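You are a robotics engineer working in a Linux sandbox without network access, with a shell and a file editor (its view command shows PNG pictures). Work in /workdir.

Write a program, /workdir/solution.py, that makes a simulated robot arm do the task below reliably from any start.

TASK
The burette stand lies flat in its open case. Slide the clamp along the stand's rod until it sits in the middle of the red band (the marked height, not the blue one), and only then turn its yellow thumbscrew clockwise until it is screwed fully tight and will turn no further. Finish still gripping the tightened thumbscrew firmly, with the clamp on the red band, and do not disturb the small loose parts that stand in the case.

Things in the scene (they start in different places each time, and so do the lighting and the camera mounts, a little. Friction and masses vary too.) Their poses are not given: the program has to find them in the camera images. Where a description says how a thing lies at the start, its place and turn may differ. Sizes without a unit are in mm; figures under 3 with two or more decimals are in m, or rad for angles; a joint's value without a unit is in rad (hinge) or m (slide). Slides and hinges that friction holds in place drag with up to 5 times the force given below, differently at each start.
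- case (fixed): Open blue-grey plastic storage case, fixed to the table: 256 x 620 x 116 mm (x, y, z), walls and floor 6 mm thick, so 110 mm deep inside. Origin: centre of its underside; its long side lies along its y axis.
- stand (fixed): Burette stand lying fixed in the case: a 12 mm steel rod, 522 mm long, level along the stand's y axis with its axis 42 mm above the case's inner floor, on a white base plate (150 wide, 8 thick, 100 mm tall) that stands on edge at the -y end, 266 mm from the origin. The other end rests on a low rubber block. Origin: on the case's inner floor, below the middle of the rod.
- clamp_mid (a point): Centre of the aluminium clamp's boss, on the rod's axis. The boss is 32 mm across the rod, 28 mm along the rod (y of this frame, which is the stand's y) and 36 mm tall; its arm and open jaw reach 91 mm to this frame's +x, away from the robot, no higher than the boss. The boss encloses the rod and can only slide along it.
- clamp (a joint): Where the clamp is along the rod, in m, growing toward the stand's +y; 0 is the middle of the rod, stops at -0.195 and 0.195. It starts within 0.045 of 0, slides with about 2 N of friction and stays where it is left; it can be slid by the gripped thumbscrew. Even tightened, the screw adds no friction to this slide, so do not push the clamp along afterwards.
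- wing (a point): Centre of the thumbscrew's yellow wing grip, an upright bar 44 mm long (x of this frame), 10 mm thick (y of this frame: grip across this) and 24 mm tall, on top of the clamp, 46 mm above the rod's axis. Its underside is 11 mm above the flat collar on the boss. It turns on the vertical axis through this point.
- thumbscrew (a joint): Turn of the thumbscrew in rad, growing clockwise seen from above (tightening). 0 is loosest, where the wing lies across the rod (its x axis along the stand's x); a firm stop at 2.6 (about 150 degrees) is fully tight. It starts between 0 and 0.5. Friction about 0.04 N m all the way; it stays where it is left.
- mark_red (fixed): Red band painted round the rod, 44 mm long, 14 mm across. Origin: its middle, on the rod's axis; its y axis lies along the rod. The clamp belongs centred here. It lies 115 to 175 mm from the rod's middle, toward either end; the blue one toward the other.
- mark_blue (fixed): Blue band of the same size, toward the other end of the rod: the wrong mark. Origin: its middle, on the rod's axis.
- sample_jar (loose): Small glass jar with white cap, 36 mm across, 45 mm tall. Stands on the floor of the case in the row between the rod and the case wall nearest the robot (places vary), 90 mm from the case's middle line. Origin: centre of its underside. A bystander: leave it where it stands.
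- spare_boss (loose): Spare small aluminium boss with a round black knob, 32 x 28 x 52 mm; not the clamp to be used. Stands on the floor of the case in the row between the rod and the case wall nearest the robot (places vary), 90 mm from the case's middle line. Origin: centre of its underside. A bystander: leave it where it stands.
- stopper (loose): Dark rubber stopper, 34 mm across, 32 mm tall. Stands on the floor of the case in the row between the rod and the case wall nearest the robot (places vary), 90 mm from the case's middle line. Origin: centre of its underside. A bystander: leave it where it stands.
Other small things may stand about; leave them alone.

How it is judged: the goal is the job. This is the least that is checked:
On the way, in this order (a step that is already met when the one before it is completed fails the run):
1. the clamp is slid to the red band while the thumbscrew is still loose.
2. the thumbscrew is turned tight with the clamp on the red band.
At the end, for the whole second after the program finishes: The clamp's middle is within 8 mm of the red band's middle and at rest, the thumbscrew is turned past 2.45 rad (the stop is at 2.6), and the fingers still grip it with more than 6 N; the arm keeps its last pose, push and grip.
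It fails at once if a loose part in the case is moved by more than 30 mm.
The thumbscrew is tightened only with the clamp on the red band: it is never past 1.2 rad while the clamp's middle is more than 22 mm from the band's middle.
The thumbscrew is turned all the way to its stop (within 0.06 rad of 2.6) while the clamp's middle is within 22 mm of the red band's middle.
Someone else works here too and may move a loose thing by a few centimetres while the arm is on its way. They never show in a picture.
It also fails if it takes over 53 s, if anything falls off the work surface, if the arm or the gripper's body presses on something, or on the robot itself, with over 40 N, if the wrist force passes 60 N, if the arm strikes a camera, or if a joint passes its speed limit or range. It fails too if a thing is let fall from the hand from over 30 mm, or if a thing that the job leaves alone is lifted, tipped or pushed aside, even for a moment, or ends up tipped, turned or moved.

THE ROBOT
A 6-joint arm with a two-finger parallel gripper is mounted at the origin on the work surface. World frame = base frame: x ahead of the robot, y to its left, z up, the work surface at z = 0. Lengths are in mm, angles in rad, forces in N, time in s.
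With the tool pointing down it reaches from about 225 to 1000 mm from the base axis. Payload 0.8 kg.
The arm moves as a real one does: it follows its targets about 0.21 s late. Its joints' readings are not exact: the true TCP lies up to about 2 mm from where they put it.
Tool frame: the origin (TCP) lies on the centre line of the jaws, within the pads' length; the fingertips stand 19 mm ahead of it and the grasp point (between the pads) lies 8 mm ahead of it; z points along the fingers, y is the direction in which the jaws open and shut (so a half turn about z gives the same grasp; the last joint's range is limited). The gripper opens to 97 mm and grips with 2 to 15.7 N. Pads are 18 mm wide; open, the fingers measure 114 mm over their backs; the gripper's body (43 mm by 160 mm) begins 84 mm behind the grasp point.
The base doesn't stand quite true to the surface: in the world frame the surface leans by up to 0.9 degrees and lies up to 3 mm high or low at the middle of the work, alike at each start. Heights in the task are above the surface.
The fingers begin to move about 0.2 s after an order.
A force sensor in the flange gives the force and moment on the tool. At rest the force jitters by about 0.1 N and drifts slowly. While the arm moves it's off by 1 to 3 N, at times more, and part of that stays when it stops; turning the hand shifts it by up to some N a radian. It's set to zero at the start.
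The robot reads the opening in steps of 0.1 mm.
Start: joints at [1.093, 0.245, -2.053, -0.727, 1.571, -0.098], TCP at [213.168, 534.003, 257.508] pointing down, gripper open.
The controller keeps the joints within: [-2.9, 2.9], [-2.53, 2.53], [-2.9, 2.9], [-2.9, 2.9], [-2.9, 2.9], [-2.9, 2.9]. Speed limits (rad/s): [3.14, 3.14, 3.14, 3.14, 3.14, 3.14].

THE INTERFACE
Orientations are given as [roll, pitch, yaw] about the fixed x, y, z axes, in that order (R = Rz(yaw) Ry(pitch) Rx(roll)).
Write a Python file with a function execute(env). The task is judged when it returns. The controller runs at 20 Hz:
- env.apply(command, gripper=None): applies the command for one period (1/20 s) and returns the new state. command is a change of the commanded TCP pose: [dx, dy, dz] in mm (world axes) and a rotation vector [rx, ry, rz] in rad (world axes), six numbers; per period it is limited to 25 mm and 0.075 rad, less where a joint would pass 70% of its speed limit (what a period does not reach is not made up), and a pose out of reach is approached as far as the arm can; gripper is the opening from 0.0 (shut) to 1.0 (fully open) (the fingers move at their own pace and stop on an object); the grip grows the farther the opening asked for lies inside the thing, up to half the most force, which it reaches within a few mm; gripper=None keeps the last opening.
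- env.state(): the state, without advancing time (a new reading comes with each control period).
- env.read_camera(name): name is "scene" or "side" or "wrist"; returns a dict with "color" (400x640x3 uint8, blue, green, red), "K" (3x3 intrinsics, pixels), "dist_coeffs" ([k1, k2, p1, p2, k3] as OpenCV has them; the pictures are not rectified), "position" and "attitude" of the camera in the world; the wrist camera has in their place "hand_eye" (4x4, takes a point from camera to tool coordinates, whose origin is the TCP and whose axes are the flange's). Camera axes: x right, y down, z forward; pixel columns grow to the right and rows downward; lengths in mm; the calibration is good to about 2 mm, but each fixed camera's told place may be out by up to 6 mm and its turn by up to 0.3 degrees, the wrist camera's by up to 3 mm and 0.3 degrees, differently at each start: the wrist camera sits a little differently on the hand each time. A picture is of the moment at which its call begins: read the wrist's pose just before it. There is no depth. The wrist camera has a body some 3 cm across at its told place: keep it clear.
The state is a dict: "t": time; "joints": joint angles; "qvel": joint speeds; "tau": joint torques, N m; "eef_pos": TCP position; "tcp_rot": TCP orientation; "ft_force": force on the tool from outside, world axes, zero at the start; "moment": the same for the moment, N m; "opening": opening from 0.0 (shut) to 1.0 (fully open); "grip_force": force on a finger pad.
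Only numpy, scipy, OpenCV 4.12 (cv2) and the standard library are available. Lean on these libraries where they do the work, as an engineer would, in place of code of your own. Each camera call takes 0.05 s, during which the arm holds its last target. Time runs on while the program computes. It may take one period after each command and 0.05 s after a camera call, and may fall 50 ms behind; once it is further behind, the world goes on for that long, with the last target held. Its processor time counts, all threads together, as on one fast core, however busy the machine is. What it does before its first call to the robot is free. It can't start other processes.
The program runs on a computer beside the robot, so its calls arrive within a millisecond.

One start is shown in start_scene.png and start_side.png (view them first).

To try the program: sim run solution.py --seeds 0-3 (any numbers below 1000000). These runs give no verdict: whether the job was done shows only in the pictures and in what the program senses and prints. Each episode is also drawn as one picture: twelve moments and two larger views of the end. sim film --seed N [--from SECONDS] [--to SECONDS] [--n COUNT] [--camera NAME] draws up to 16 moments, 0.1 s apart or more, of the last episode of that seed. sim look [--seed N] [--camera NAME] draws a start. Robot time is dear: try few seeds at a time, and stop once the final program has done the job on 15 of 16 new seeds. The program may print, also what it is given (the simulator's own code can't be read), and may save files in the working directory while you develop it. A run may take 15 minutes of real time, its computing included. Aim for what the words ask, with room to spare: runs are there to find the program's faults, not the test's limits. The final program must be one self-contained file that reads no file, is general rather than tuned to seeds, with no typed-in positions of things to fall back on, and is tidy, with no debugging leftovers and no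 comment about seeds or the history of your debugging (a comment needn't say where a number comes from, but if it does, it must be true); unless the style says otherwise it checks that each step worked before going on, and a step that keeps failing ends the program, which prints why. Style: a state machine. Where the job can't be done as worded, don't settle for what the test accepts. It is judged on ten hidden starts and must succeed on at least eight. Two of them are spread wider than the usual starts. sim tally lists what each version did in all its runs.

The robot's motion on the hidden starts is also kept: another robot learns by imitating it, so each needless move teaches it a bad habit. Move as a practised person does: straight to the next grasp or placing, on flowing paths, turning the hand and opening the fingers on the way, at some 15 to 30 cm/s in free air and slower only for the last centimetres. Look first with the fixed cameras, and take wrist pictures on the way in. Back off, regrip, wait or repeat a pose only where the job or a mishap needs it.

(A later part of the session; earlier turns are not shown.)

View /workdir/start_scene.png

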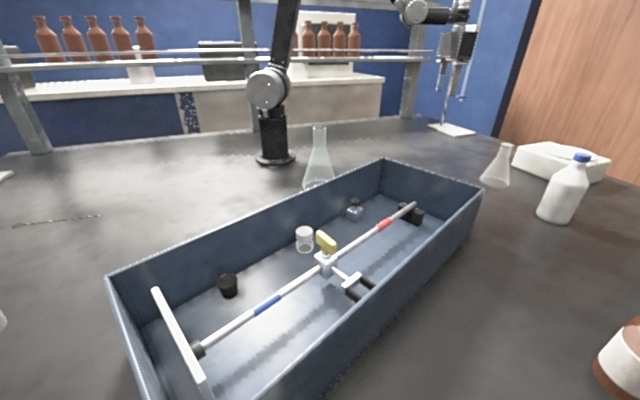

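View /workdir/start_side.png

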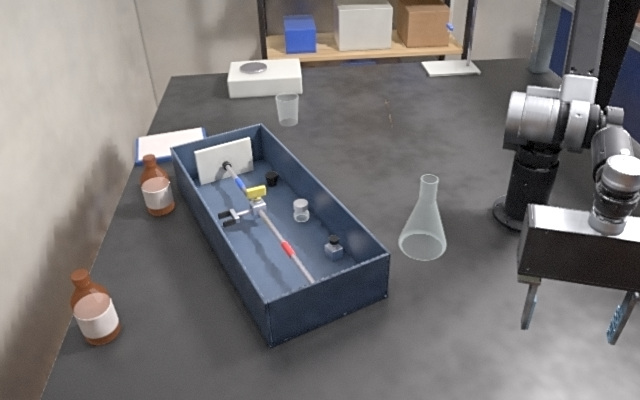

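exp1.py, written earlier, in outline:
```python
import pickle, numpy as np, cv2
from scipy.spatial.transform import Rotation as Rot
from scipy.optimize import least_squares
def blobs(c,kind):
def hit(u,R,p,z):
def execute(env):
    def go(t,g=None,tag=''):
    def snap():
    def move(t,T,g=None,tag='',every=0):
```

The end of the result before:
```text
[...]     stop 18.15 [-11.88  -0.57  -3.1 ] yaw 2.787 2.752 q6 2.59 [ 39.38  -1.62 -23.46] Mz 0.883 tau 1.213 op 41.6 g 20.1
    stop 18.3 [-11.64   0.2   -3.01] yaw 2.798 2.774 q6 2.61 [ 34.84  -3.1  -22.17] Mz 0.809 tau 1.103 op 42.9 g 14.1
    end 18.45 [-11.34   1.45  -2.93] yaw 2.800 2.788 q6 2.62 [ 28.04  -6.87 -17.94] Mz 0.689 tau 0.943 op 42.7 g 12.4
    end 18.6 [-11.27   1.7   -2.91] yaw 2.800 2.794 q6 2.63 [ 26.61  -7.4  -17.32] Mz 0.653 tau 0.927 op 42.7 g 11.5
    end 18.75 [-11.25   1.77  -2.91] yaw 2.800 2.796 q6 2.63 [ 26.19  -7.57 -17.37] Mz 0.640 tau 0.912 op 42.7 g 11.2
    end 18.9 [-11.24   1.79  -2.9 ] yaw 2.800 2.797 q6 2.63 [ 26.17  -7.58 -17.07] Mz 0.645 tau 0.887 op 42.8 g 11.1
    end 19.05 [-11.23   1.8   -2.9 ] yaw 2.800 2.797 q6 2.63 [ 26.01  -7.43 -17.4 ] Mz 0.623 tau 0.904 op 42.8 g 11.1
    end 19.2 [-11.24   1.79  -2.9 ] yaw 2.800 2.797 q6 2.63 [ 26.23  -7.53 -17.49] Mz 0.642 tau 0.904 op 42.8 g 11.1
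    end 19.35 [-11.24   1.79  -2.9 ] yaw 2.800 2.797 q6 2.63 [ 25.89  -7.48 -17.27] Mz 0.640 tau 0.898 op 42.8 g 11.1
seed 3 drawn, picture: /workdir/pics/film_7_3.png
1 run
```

```bash
cd /workdir; python3 -c "
import pickle,glob,cv2,numpy as np
log,pics,_,_=pickle.load(open(glob.glob('data/e1_*')[0],'rb'));print(len(pics))
ims=[pics[i][1]['color'] for i in (4,5,6,8,10,12,14,17,18,23,27,30)]
cv2.imwrite('m1.png',np.vstack([np.hstack(ims[i:i+3]) for i in range(0,12,3)]))
cv2.imwrite('m2.png',np.hstack([cv2.resize(pics[i][1]['color'][100:400,260:440],None,fx=3,fy=3) for i in (8,12,18)]))
"
```

View /workdir/m1.png

View /workdir/m2.png

```text
31
```

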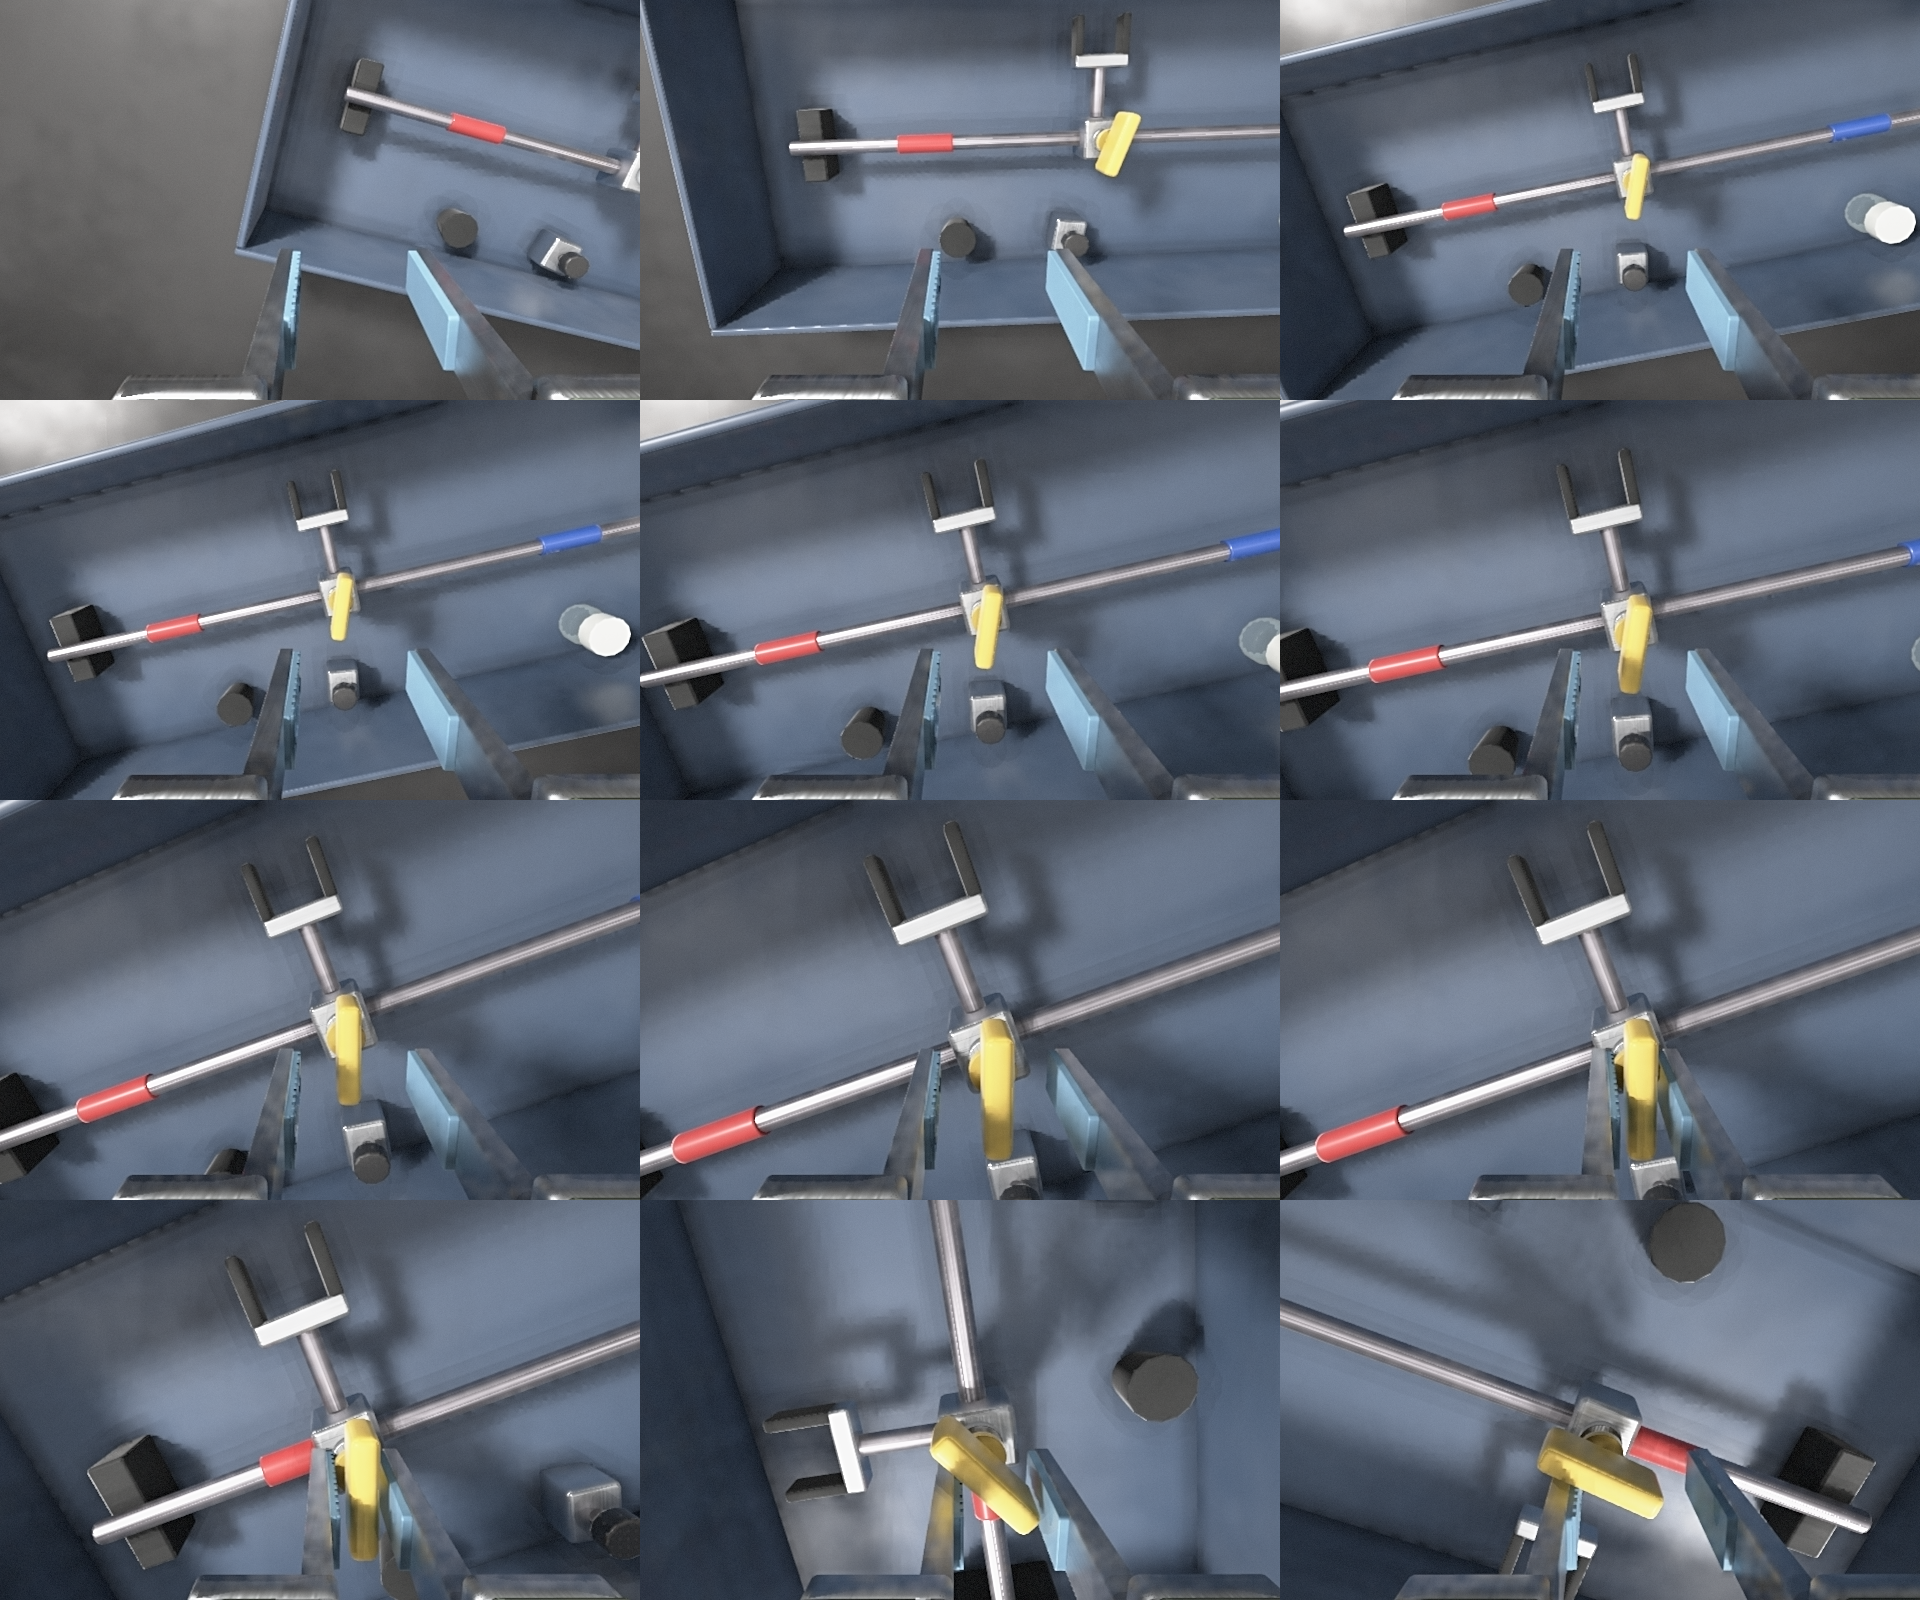

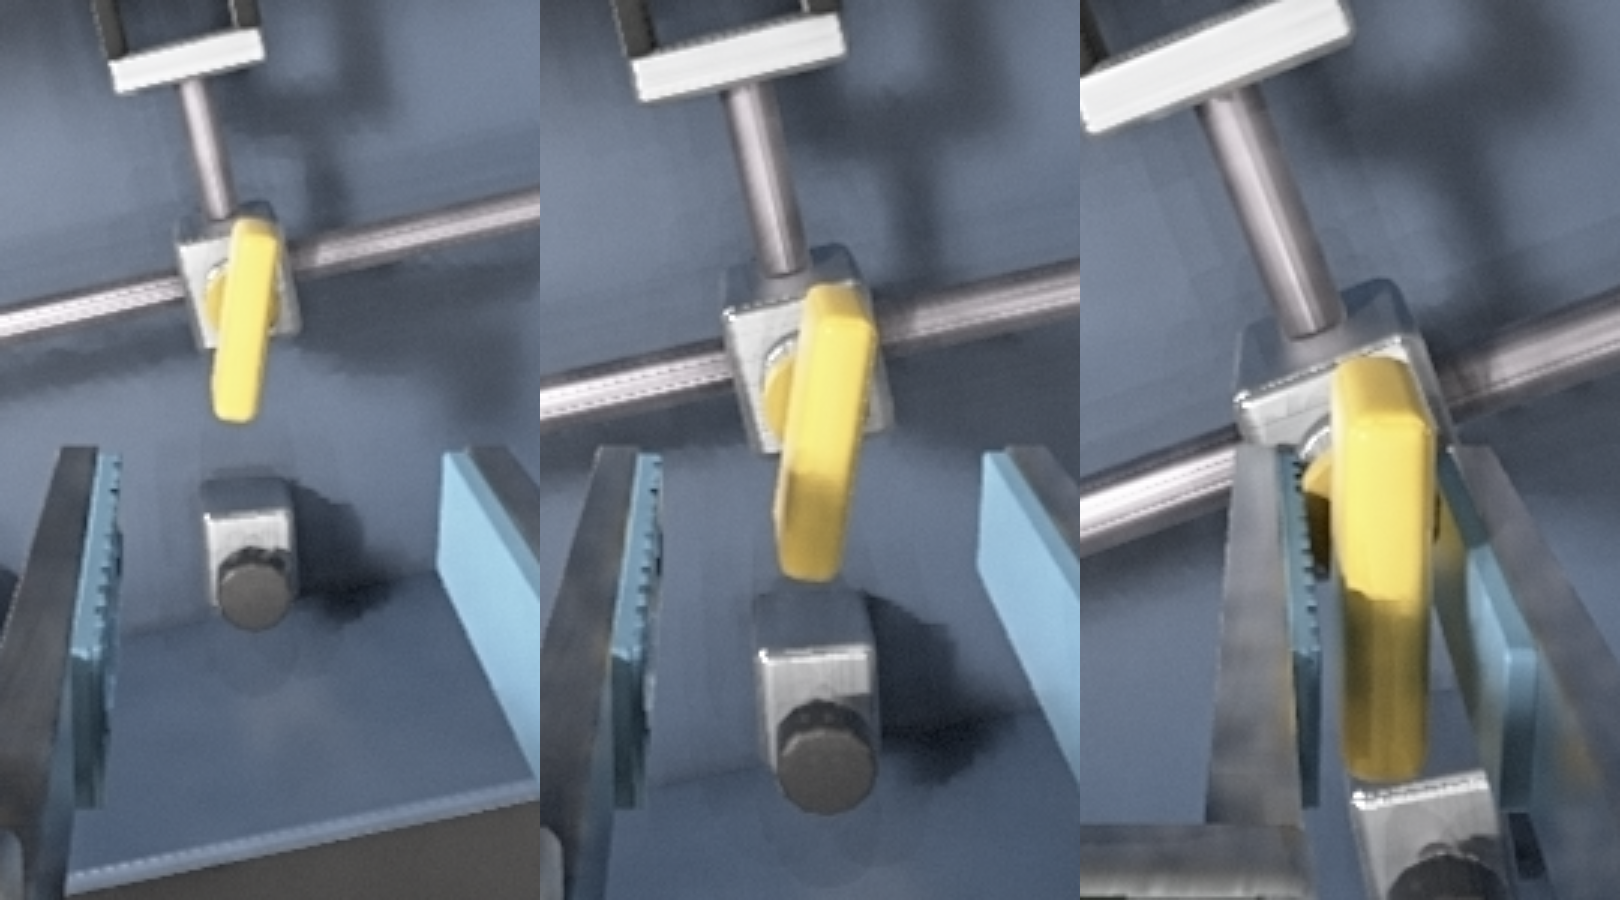

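```bash
cd /workdir; cat > a2.py <<'E'
import pickle,glob,cv2,numpy as np
from exp1 import *
log,pics,c0,c1=pickle.load(open(glob.glob('data/e1_*')[0],'rb'))
def bl(c,lo,hi):
    h=cv2.cvtColor(c['color'],cv2.COLOR_RGB2HSV);m=cv2.inRange(h,lo,hi)
    ks=cv2.findContours(m,0,2)[0]
    if not ks: return None
    k=max(ks,key=cv2.contourArea);x,y,w,hh=cv2.boundingRect(k)
    if cv2.contourArea(k)<200 or x<2 or y<2 or x+w>638 or y+hh>398: return None
    mm=np.zeros_like(m);cv2.drawContours(mm,[k],0,1,-1);print(lo,np.percentile(h[mm>0],[10,50,90],axis=0).T.ravel())
    return (cv2.undistortPoints(k.astype(float),c['K'],c['dist_coeffs'])[:,0]@D).max(0)
V=[]
for st,w in pics[4:18]:
    V.append((Rot.from_euler('xyz',st['tcp_rot']).as_matrix(),st['eef_pos'],w['hand_eye'],bl(w,(84,70,60),(103,255,255)),bl(w,(114,75,60),(130,255,255)),bl(w,(0,125,90),(15,255,255))))
S=np.array([[x,y,z] for x in(-1,1) for y in(-1,1) for z in(-1,1)],float)
ring=np.c_[np.cos(A),np.sin(A)]
def res(x,per=False):
    wp,yaw,psi,sr,sb,dt,dr,(r,hr,hz,b,b2,b3,lx,ly)=x[:3],x[3],x[4],x[5],x[6],x[7:10],x[10:13],x[13:]
    P=np.r_[Rot.from_euler('z',yaw).apply(S*(np.array([lx,ly,12])-r)),np.c_[ring*hr,np.full(24,-12)],np.c_[ring*hr,np.full(24,hz)]]+wp;rad=np.r_[[r]*8,[0]*48]
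    band=lambda s:Rot.from_euler('z',psi).apply(np.r_[np.c_[7*ring[:,0],np.full(24,s-22),7*ring[:,1]-46],np.c_[7*ring[:,0],np.full(24,s+22),7*ring[:,1]-46]])+wp
    out=[]
    for Rt,pt,H,y,rr,bb in V:
        R=Rt@Rot.from_rotvec(dr/1000).as_matrix()@H[:3,:3];p=pt+Rt@(H[:3,3]+dt)
        for o,Q,ra,bi in((y,P,rad,b),(rr,band(sr),np.zeros(48),b2),(bb,band(sb),np.zeros(48),b3)):
            if o is None: continue
            q=(Q-p)@R;out.append(401*(((q[:,:2]@D+ra[:,None])/q[:,2:]).max(0)-o)+bi)
    if per: print([round(float(np.sqrt((o**2).mean())),2) for o in out])
    return np.r_[np.concatenate(out),dt/1.,dr/2]
x0=np.r_[446,-113,94,-.32,.06,126,-170,0,0,0,0,0,0,2,9,-19,0,0,0,22,5]
f=least_squares(res,x0);print(f.x[:7],f.x[3:5]*100,f.x[7:13],f.x[13:]);res(f.x,True)
E
python3 a2.py
```

```text
(114, 75, 60) [120.  120.  124.   96.  134.  146.  160.5 232.  247. ]
(84, 70, 60) [ 91.  93.  96.  80. 100. 119. 219. 245. 251.]
(114, 75, 60) [120.  120.  123.   98.4 126.  142.  164.4 230.  249. ]
(84, 70, 60) [ 92.  93.  96.  82. 101. 111. 198. 247. 249.]
(114, 75, 60) [120.  120.  123.   88.  123.  140.  165.6 224.  247. ]
(0, 125, 90) [  8.   8.   9. 130. 146. 157. 159. 200. 223.]
(84, 70, 60) [ 92.   93.   96.   83.  102.  111.  184.6 247.  250. ]
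(114, 75, 60) [120. 120. 124.  86. 122. 139. 167. 223. 242.]
(0, 125, 90) [  8.   8.   9. 129. 145. 157. 161. 200. 224.]
(84, 70, 60) [ 92.   93.   97.   83.  102.  112.  184.3 247.  249. ]
(114, 75, 60) [120.  120.  124.   86.  122.  140.  168.  223.  239.4]
(0, 125, 90) [  8.   8.   9. 129. 145. 157. 161. 201. 225.]
(84, 70, 60) [ 92.   93.   97.   84.  104.  115.  183.9 247.  249. ]
(114, 75, 60) [120. 120. 123.  88. 125. 142. 165. 223. 236.]
(0, 125, 90) [  8.   8.   9. 130. 146. 159. 158. 199. 221.]
(84, 70, 60) [ 92.  94.  97.  85. 107. 118. 181. 246. 248.]
(114, 75, 60) [120.  120.  123.   88.  127.  143.  162.  223.5 235. ]
(84, 70, 60) [ 92.  96.  98.  88. 113. 137. 166. 236. 247.]
(114, 75, 60) [120.  120.  123.   88.  129.  145.  161.9 224.  234. ]
(84, 70, 60) [ 93.  97.  98.  90. 117. 137. 156. 227. 247.]
(114, 75, 60) [120. 120. 123.  76. 126. 146. 162. 225. 253.]
(84, 70, 60) [ 93.  96.  98.  94. 118. 136. 147. 226. 247.]
(114, 75, 60) [120. 120. 123.  76. 126. 146. 163. 226. 252.]
(84, 70, 60) [ 93.  97.  98.  95. 118. 135. 147. 222. 247.]
(114, 75, 60) [120. 120. 123.  77. 128. 146. 161. 226. 250.]
(84, 70, 60) [ 93.  97.  98.  92. 120. 136. 143. 217. 247.]
(114, 75, 60) [120.  120.  123.   80.  129.  147.  160.8 226.  248. ]
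(84, 70, 60) [ 93.  97.  98.  92. 122. 137. 131. 218. 246.]
(114, 75, 60) [120. 120. 123.  84. 130. 148. 161. 226. 247.]
(84, 70, 60) [ 93.   97.   98.   93.  124.  138.  126.  217.5 246. ]
(114, 75, 60) [120. 120. 123.  85. 131. 148. 160. 225. 245.]
[ 450.05 -113.19   96.42   -0.31    0.05  138.07 -183.79] [-30.68   4.64] [ 3.53 -0.87  0.02  1.24 -4.88 -4.97] [  3.36   9.62 -18.52  -1.73  -1.19  -2.65  22.33   5.1 ]
[0.95, 1.04, 1.09, 0.44, 0.63, 1.55, 0.42, 0.65, 1.27, 0.47, 0.72, 1.33, 0.43, 0.7, 1.56, 0.48, 0.83, 0.43, 0.97, 0.46, 1.15, 0.33, 1.11, 0.35, 1.2, 0.46, 1.35, 0.45, 1.91, 0.66, 2.03]
```

```bash
cd /workdir; cat > a3.py <<'E'
import pickle,glob,cv2,numpy as np
log,pics,c0,c1=pickle.load(open(glob.glob('data/e1_*')[0],'rb'))
im=pics[17][1]['color']
a=im[290:380,10:150];b=im[210:370,320:390].transpose(1,0,2)
out=[]
for p in (a,b):
    f=p.astype(float);h=cv2.cvtColor(np.ascontiguousarray(p),cv2.COLOR_RGB2HSV)
    ch=f.max(2)-f.min(2)
    g=lambda x:cv2.cvtColor(np.uint8(np.clip(x*1.6,0,255)),cv2.COLOR_GRAY2BGR)
    o=np.hstack([p,g(h[...,1].astype(float)),g(ch)]);out.append(cv2.resize(o,None,fx=1680/o.shape[1],fy=1680/o.shape[1],interpolation=0))
cv2.imwrite('m1.png',np.vstack(out))
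print(im[280,335:380].T)
E
python3 a3.py
```

View /workdir/m1.png

```text
[[ 46  44  44  43  41 109 168 163 152 140 140 138 135 136 137 136 136 134
  134 135 133 132 132 130 129 128 126 125 123 121 120 120 118 110 108  83
   85  98 111 102  77  88 109 131 137]
 [ 97  95  97  96  96 167 229 230 229 226 234 238 237 238 240 239 238 236
  234 235 233 232 231 230 229 228 227 226 224 221 220 217 211 196 184 149
  139 138 139 117  82  84 100 118 123]
 [119 118 119 119 117 186 247 246 243 239 245 248 246 247 248 247 247 245
  245 246 245 244 245 244 244 243 243 242 242 240 240 239 234 220 208 171
  157 151 146 120  80  80  94 110 113]]
```

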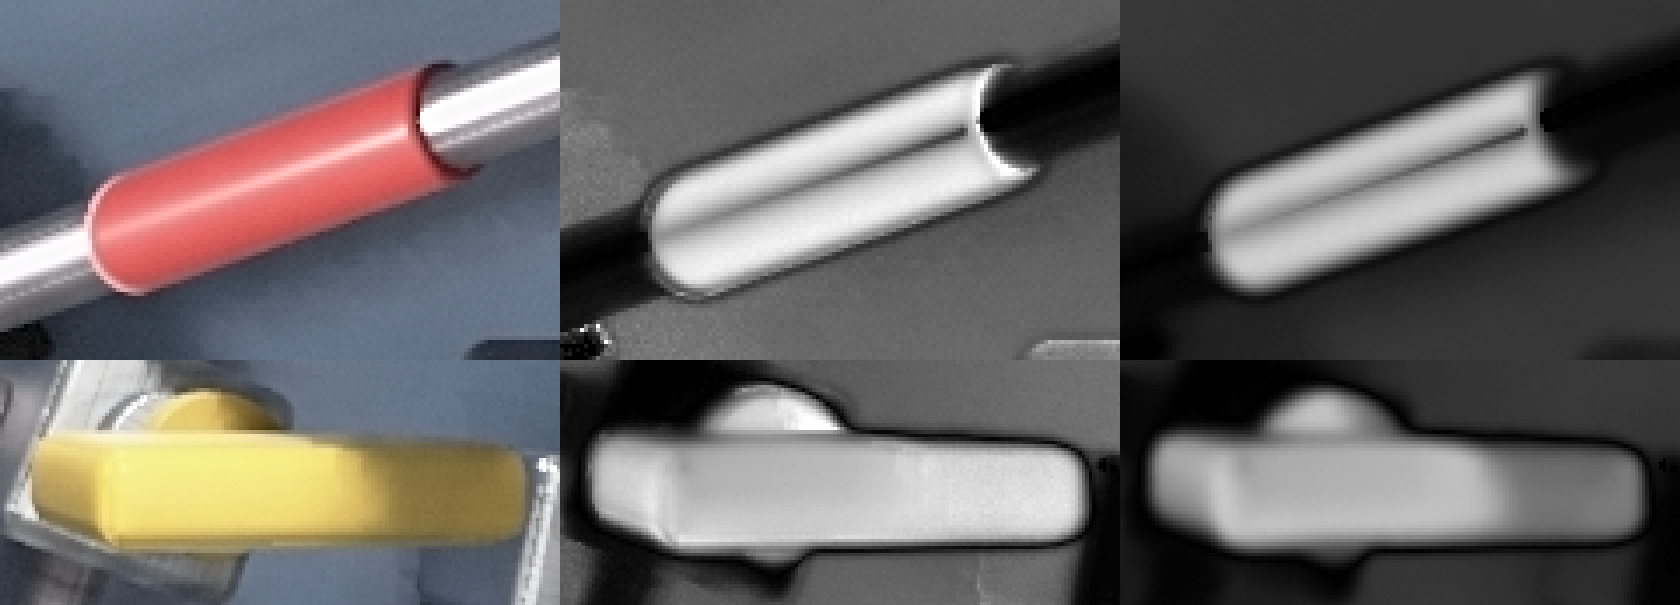

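```bash
cd /workdir; cat >> a2.py <<'E'
def res2(x,per=False):
    wp,yaw,psi,sr,sb,dt,dr,(r,hr,hz,b,b2,b3,r2,ht,tl)=x[:3],x[3],x[4],x[5],x[6],x[7:10],x[10:13],x[13:]
    xy=np.sign(ring+1e-9)*(np.array([22,5])-r2)+(r2-r)*ring
    P=np.r_[Rot.from_euler('z',yaw).apply(np.r_[np.c_[xy,np.full(24,12-r)],np.c_[xy,np.full(24,r-12)]]),np.c_[ring*hr,np.full(24,ht)],np.c_[ring*hr,np.full(24,hz)]]+wp;rad=np.r_[[r]*48,[0]*48]
    band=lambda s:Rot.from_euler('xz',[tl/1000,psi]).apply(np.r_[np.c_[7*ring[:,0],np.full(24,s-22),7*ring[:,1]-46],np.c_[7*ring[:,0],np.full(24,s+22),7*ring[:,1]-46]])+wp
    out=[];ims=[]
    for i,(Rt,pt,H,y,rr,bb) in enumerate(V):
        R=Rt@Rot.from_rotvec(dr/1000).as_matrix()@H[:3,:3];p=pt+Rt@(H[:3,3]+dt)
        im=pics[4+i][1]['color'].copy();K=pics[0][1]['K']
        if per:
            m=cv2.inRange(cv2.cvtColor(im,cv2.COLOR_RGB2HSV),(84,70,60),(103,255,255));cv2.drawContours(im,cv2.findContours(m,0,2)[0],-1,(0,255,0))
            im=cv2.resize(im,None,fx=5,fy=5,interpolation=0)
        for o,Q,ra,bi in((y,P,rad,b),(rr,band(sr),np.zeros(48),b2),(bb,band(sb),np.zeros(48),b3)):
            if o is None: continue
            q=(Q-p)@R;out.append(401*(((q[:,:2]@D+ra[:,None])/q[:,2:]).max(0)-o)+bi)
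            if per:
                for u in (q/q[:,2:])@K.T: cv2.circle(im,tuple(np.int32((u[:2]+.5)*5)),2,(255,0,255),-1)
        ims.append(im[700:1900,1550:1950])
    if per: print([round(float(np.sqrt((o**2).mean())),2) for o in out]);cv2.imwrite('m1.png',np.hstack([ims[i] for i in(3,8,10,13)]));print(out[-1],out[-2])
    return np.r_[np.concatenate(out),dt/1.,dr/2]
f=least_squares(res2,np.r_[x0[:13],1,9,-19,0,0,0,3,-12,0]);print(f.x[:7],f.x[3:5]*100,f.x[7:13],f.x[13:]);res2(f.x,True)
E
python3 a2.py | tail -6
```

View /workdir/m1.png

```text
(114, 75, 60) [120. 120. 123.  85. 131. 148. 160. 225. 245.]
[ 450.05 -113.19   96.42   -0.31    0.05  138.07 -183.79] [-30.68   4.64] [ 3.53 -0.87  0.02  1.24 -4.88 -4.97] [  3.36   9.62 -18.52  -1.73  -1.19  -2.65  22.33   5.1 ]
[0.95, 1.04, 1.09, 0.44, 0.63, 1.55, 0.42, 0.65, 1.27, 0.47, 0.72, 1.33, 0.43, 0.7, 1.56, 0.48, 0.83, 0.43, 0.97, 0.46, 1.15, 0.33, 1.11, 0.35, 1.2, 0.46, 1.35, 0.45, 1.91, 0.66, 2.03]
[ 450.02 -113.03   95.57   -0.31    0.05  137.96 -185.05] [-31.31   4.55] [ 3.61 -1.08  0.02  1.34 -4.81 -5.08] [  1.92   9.74 -15.97  -1.5   -1.21  -2.47   3.61 -14.28   4.96]
[1.0, 0.98, 1.13, 0.38, 0.64, 1.51, 0.37, 0.65, 1.23, 0.42, 0.72, 1.28, 0.39, 0.71, 1.5, 0.45, 0.84, 0.43, 0.97, 0.5, 1.16, 0.31, 1.12, 0.31, 1.21, 0.41, 1.36, 0.42, 1.93, 0.55, 2.06]
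[ 3.09  0.9  -0.39 -0.96 -1.01 -1.65 -0.65  0.79  1.79  1.8   1.88  1.88  2.14  1.14  0.42 -0.37 -1.59 -1.68  0.24  0.57  1.26  2.5   4.46  5.72] [-0.26 -0.3  -0.49 -0.51 -0.97 -0.9  -0.72 -0.11  0.03  0.35  0.87  1.01 -0.91 -0.86 -0.06 -0.07 -0.22 -0.41 -0.74 -0.03 -0.03 -0.36 -0.11 -0.2 ]
```

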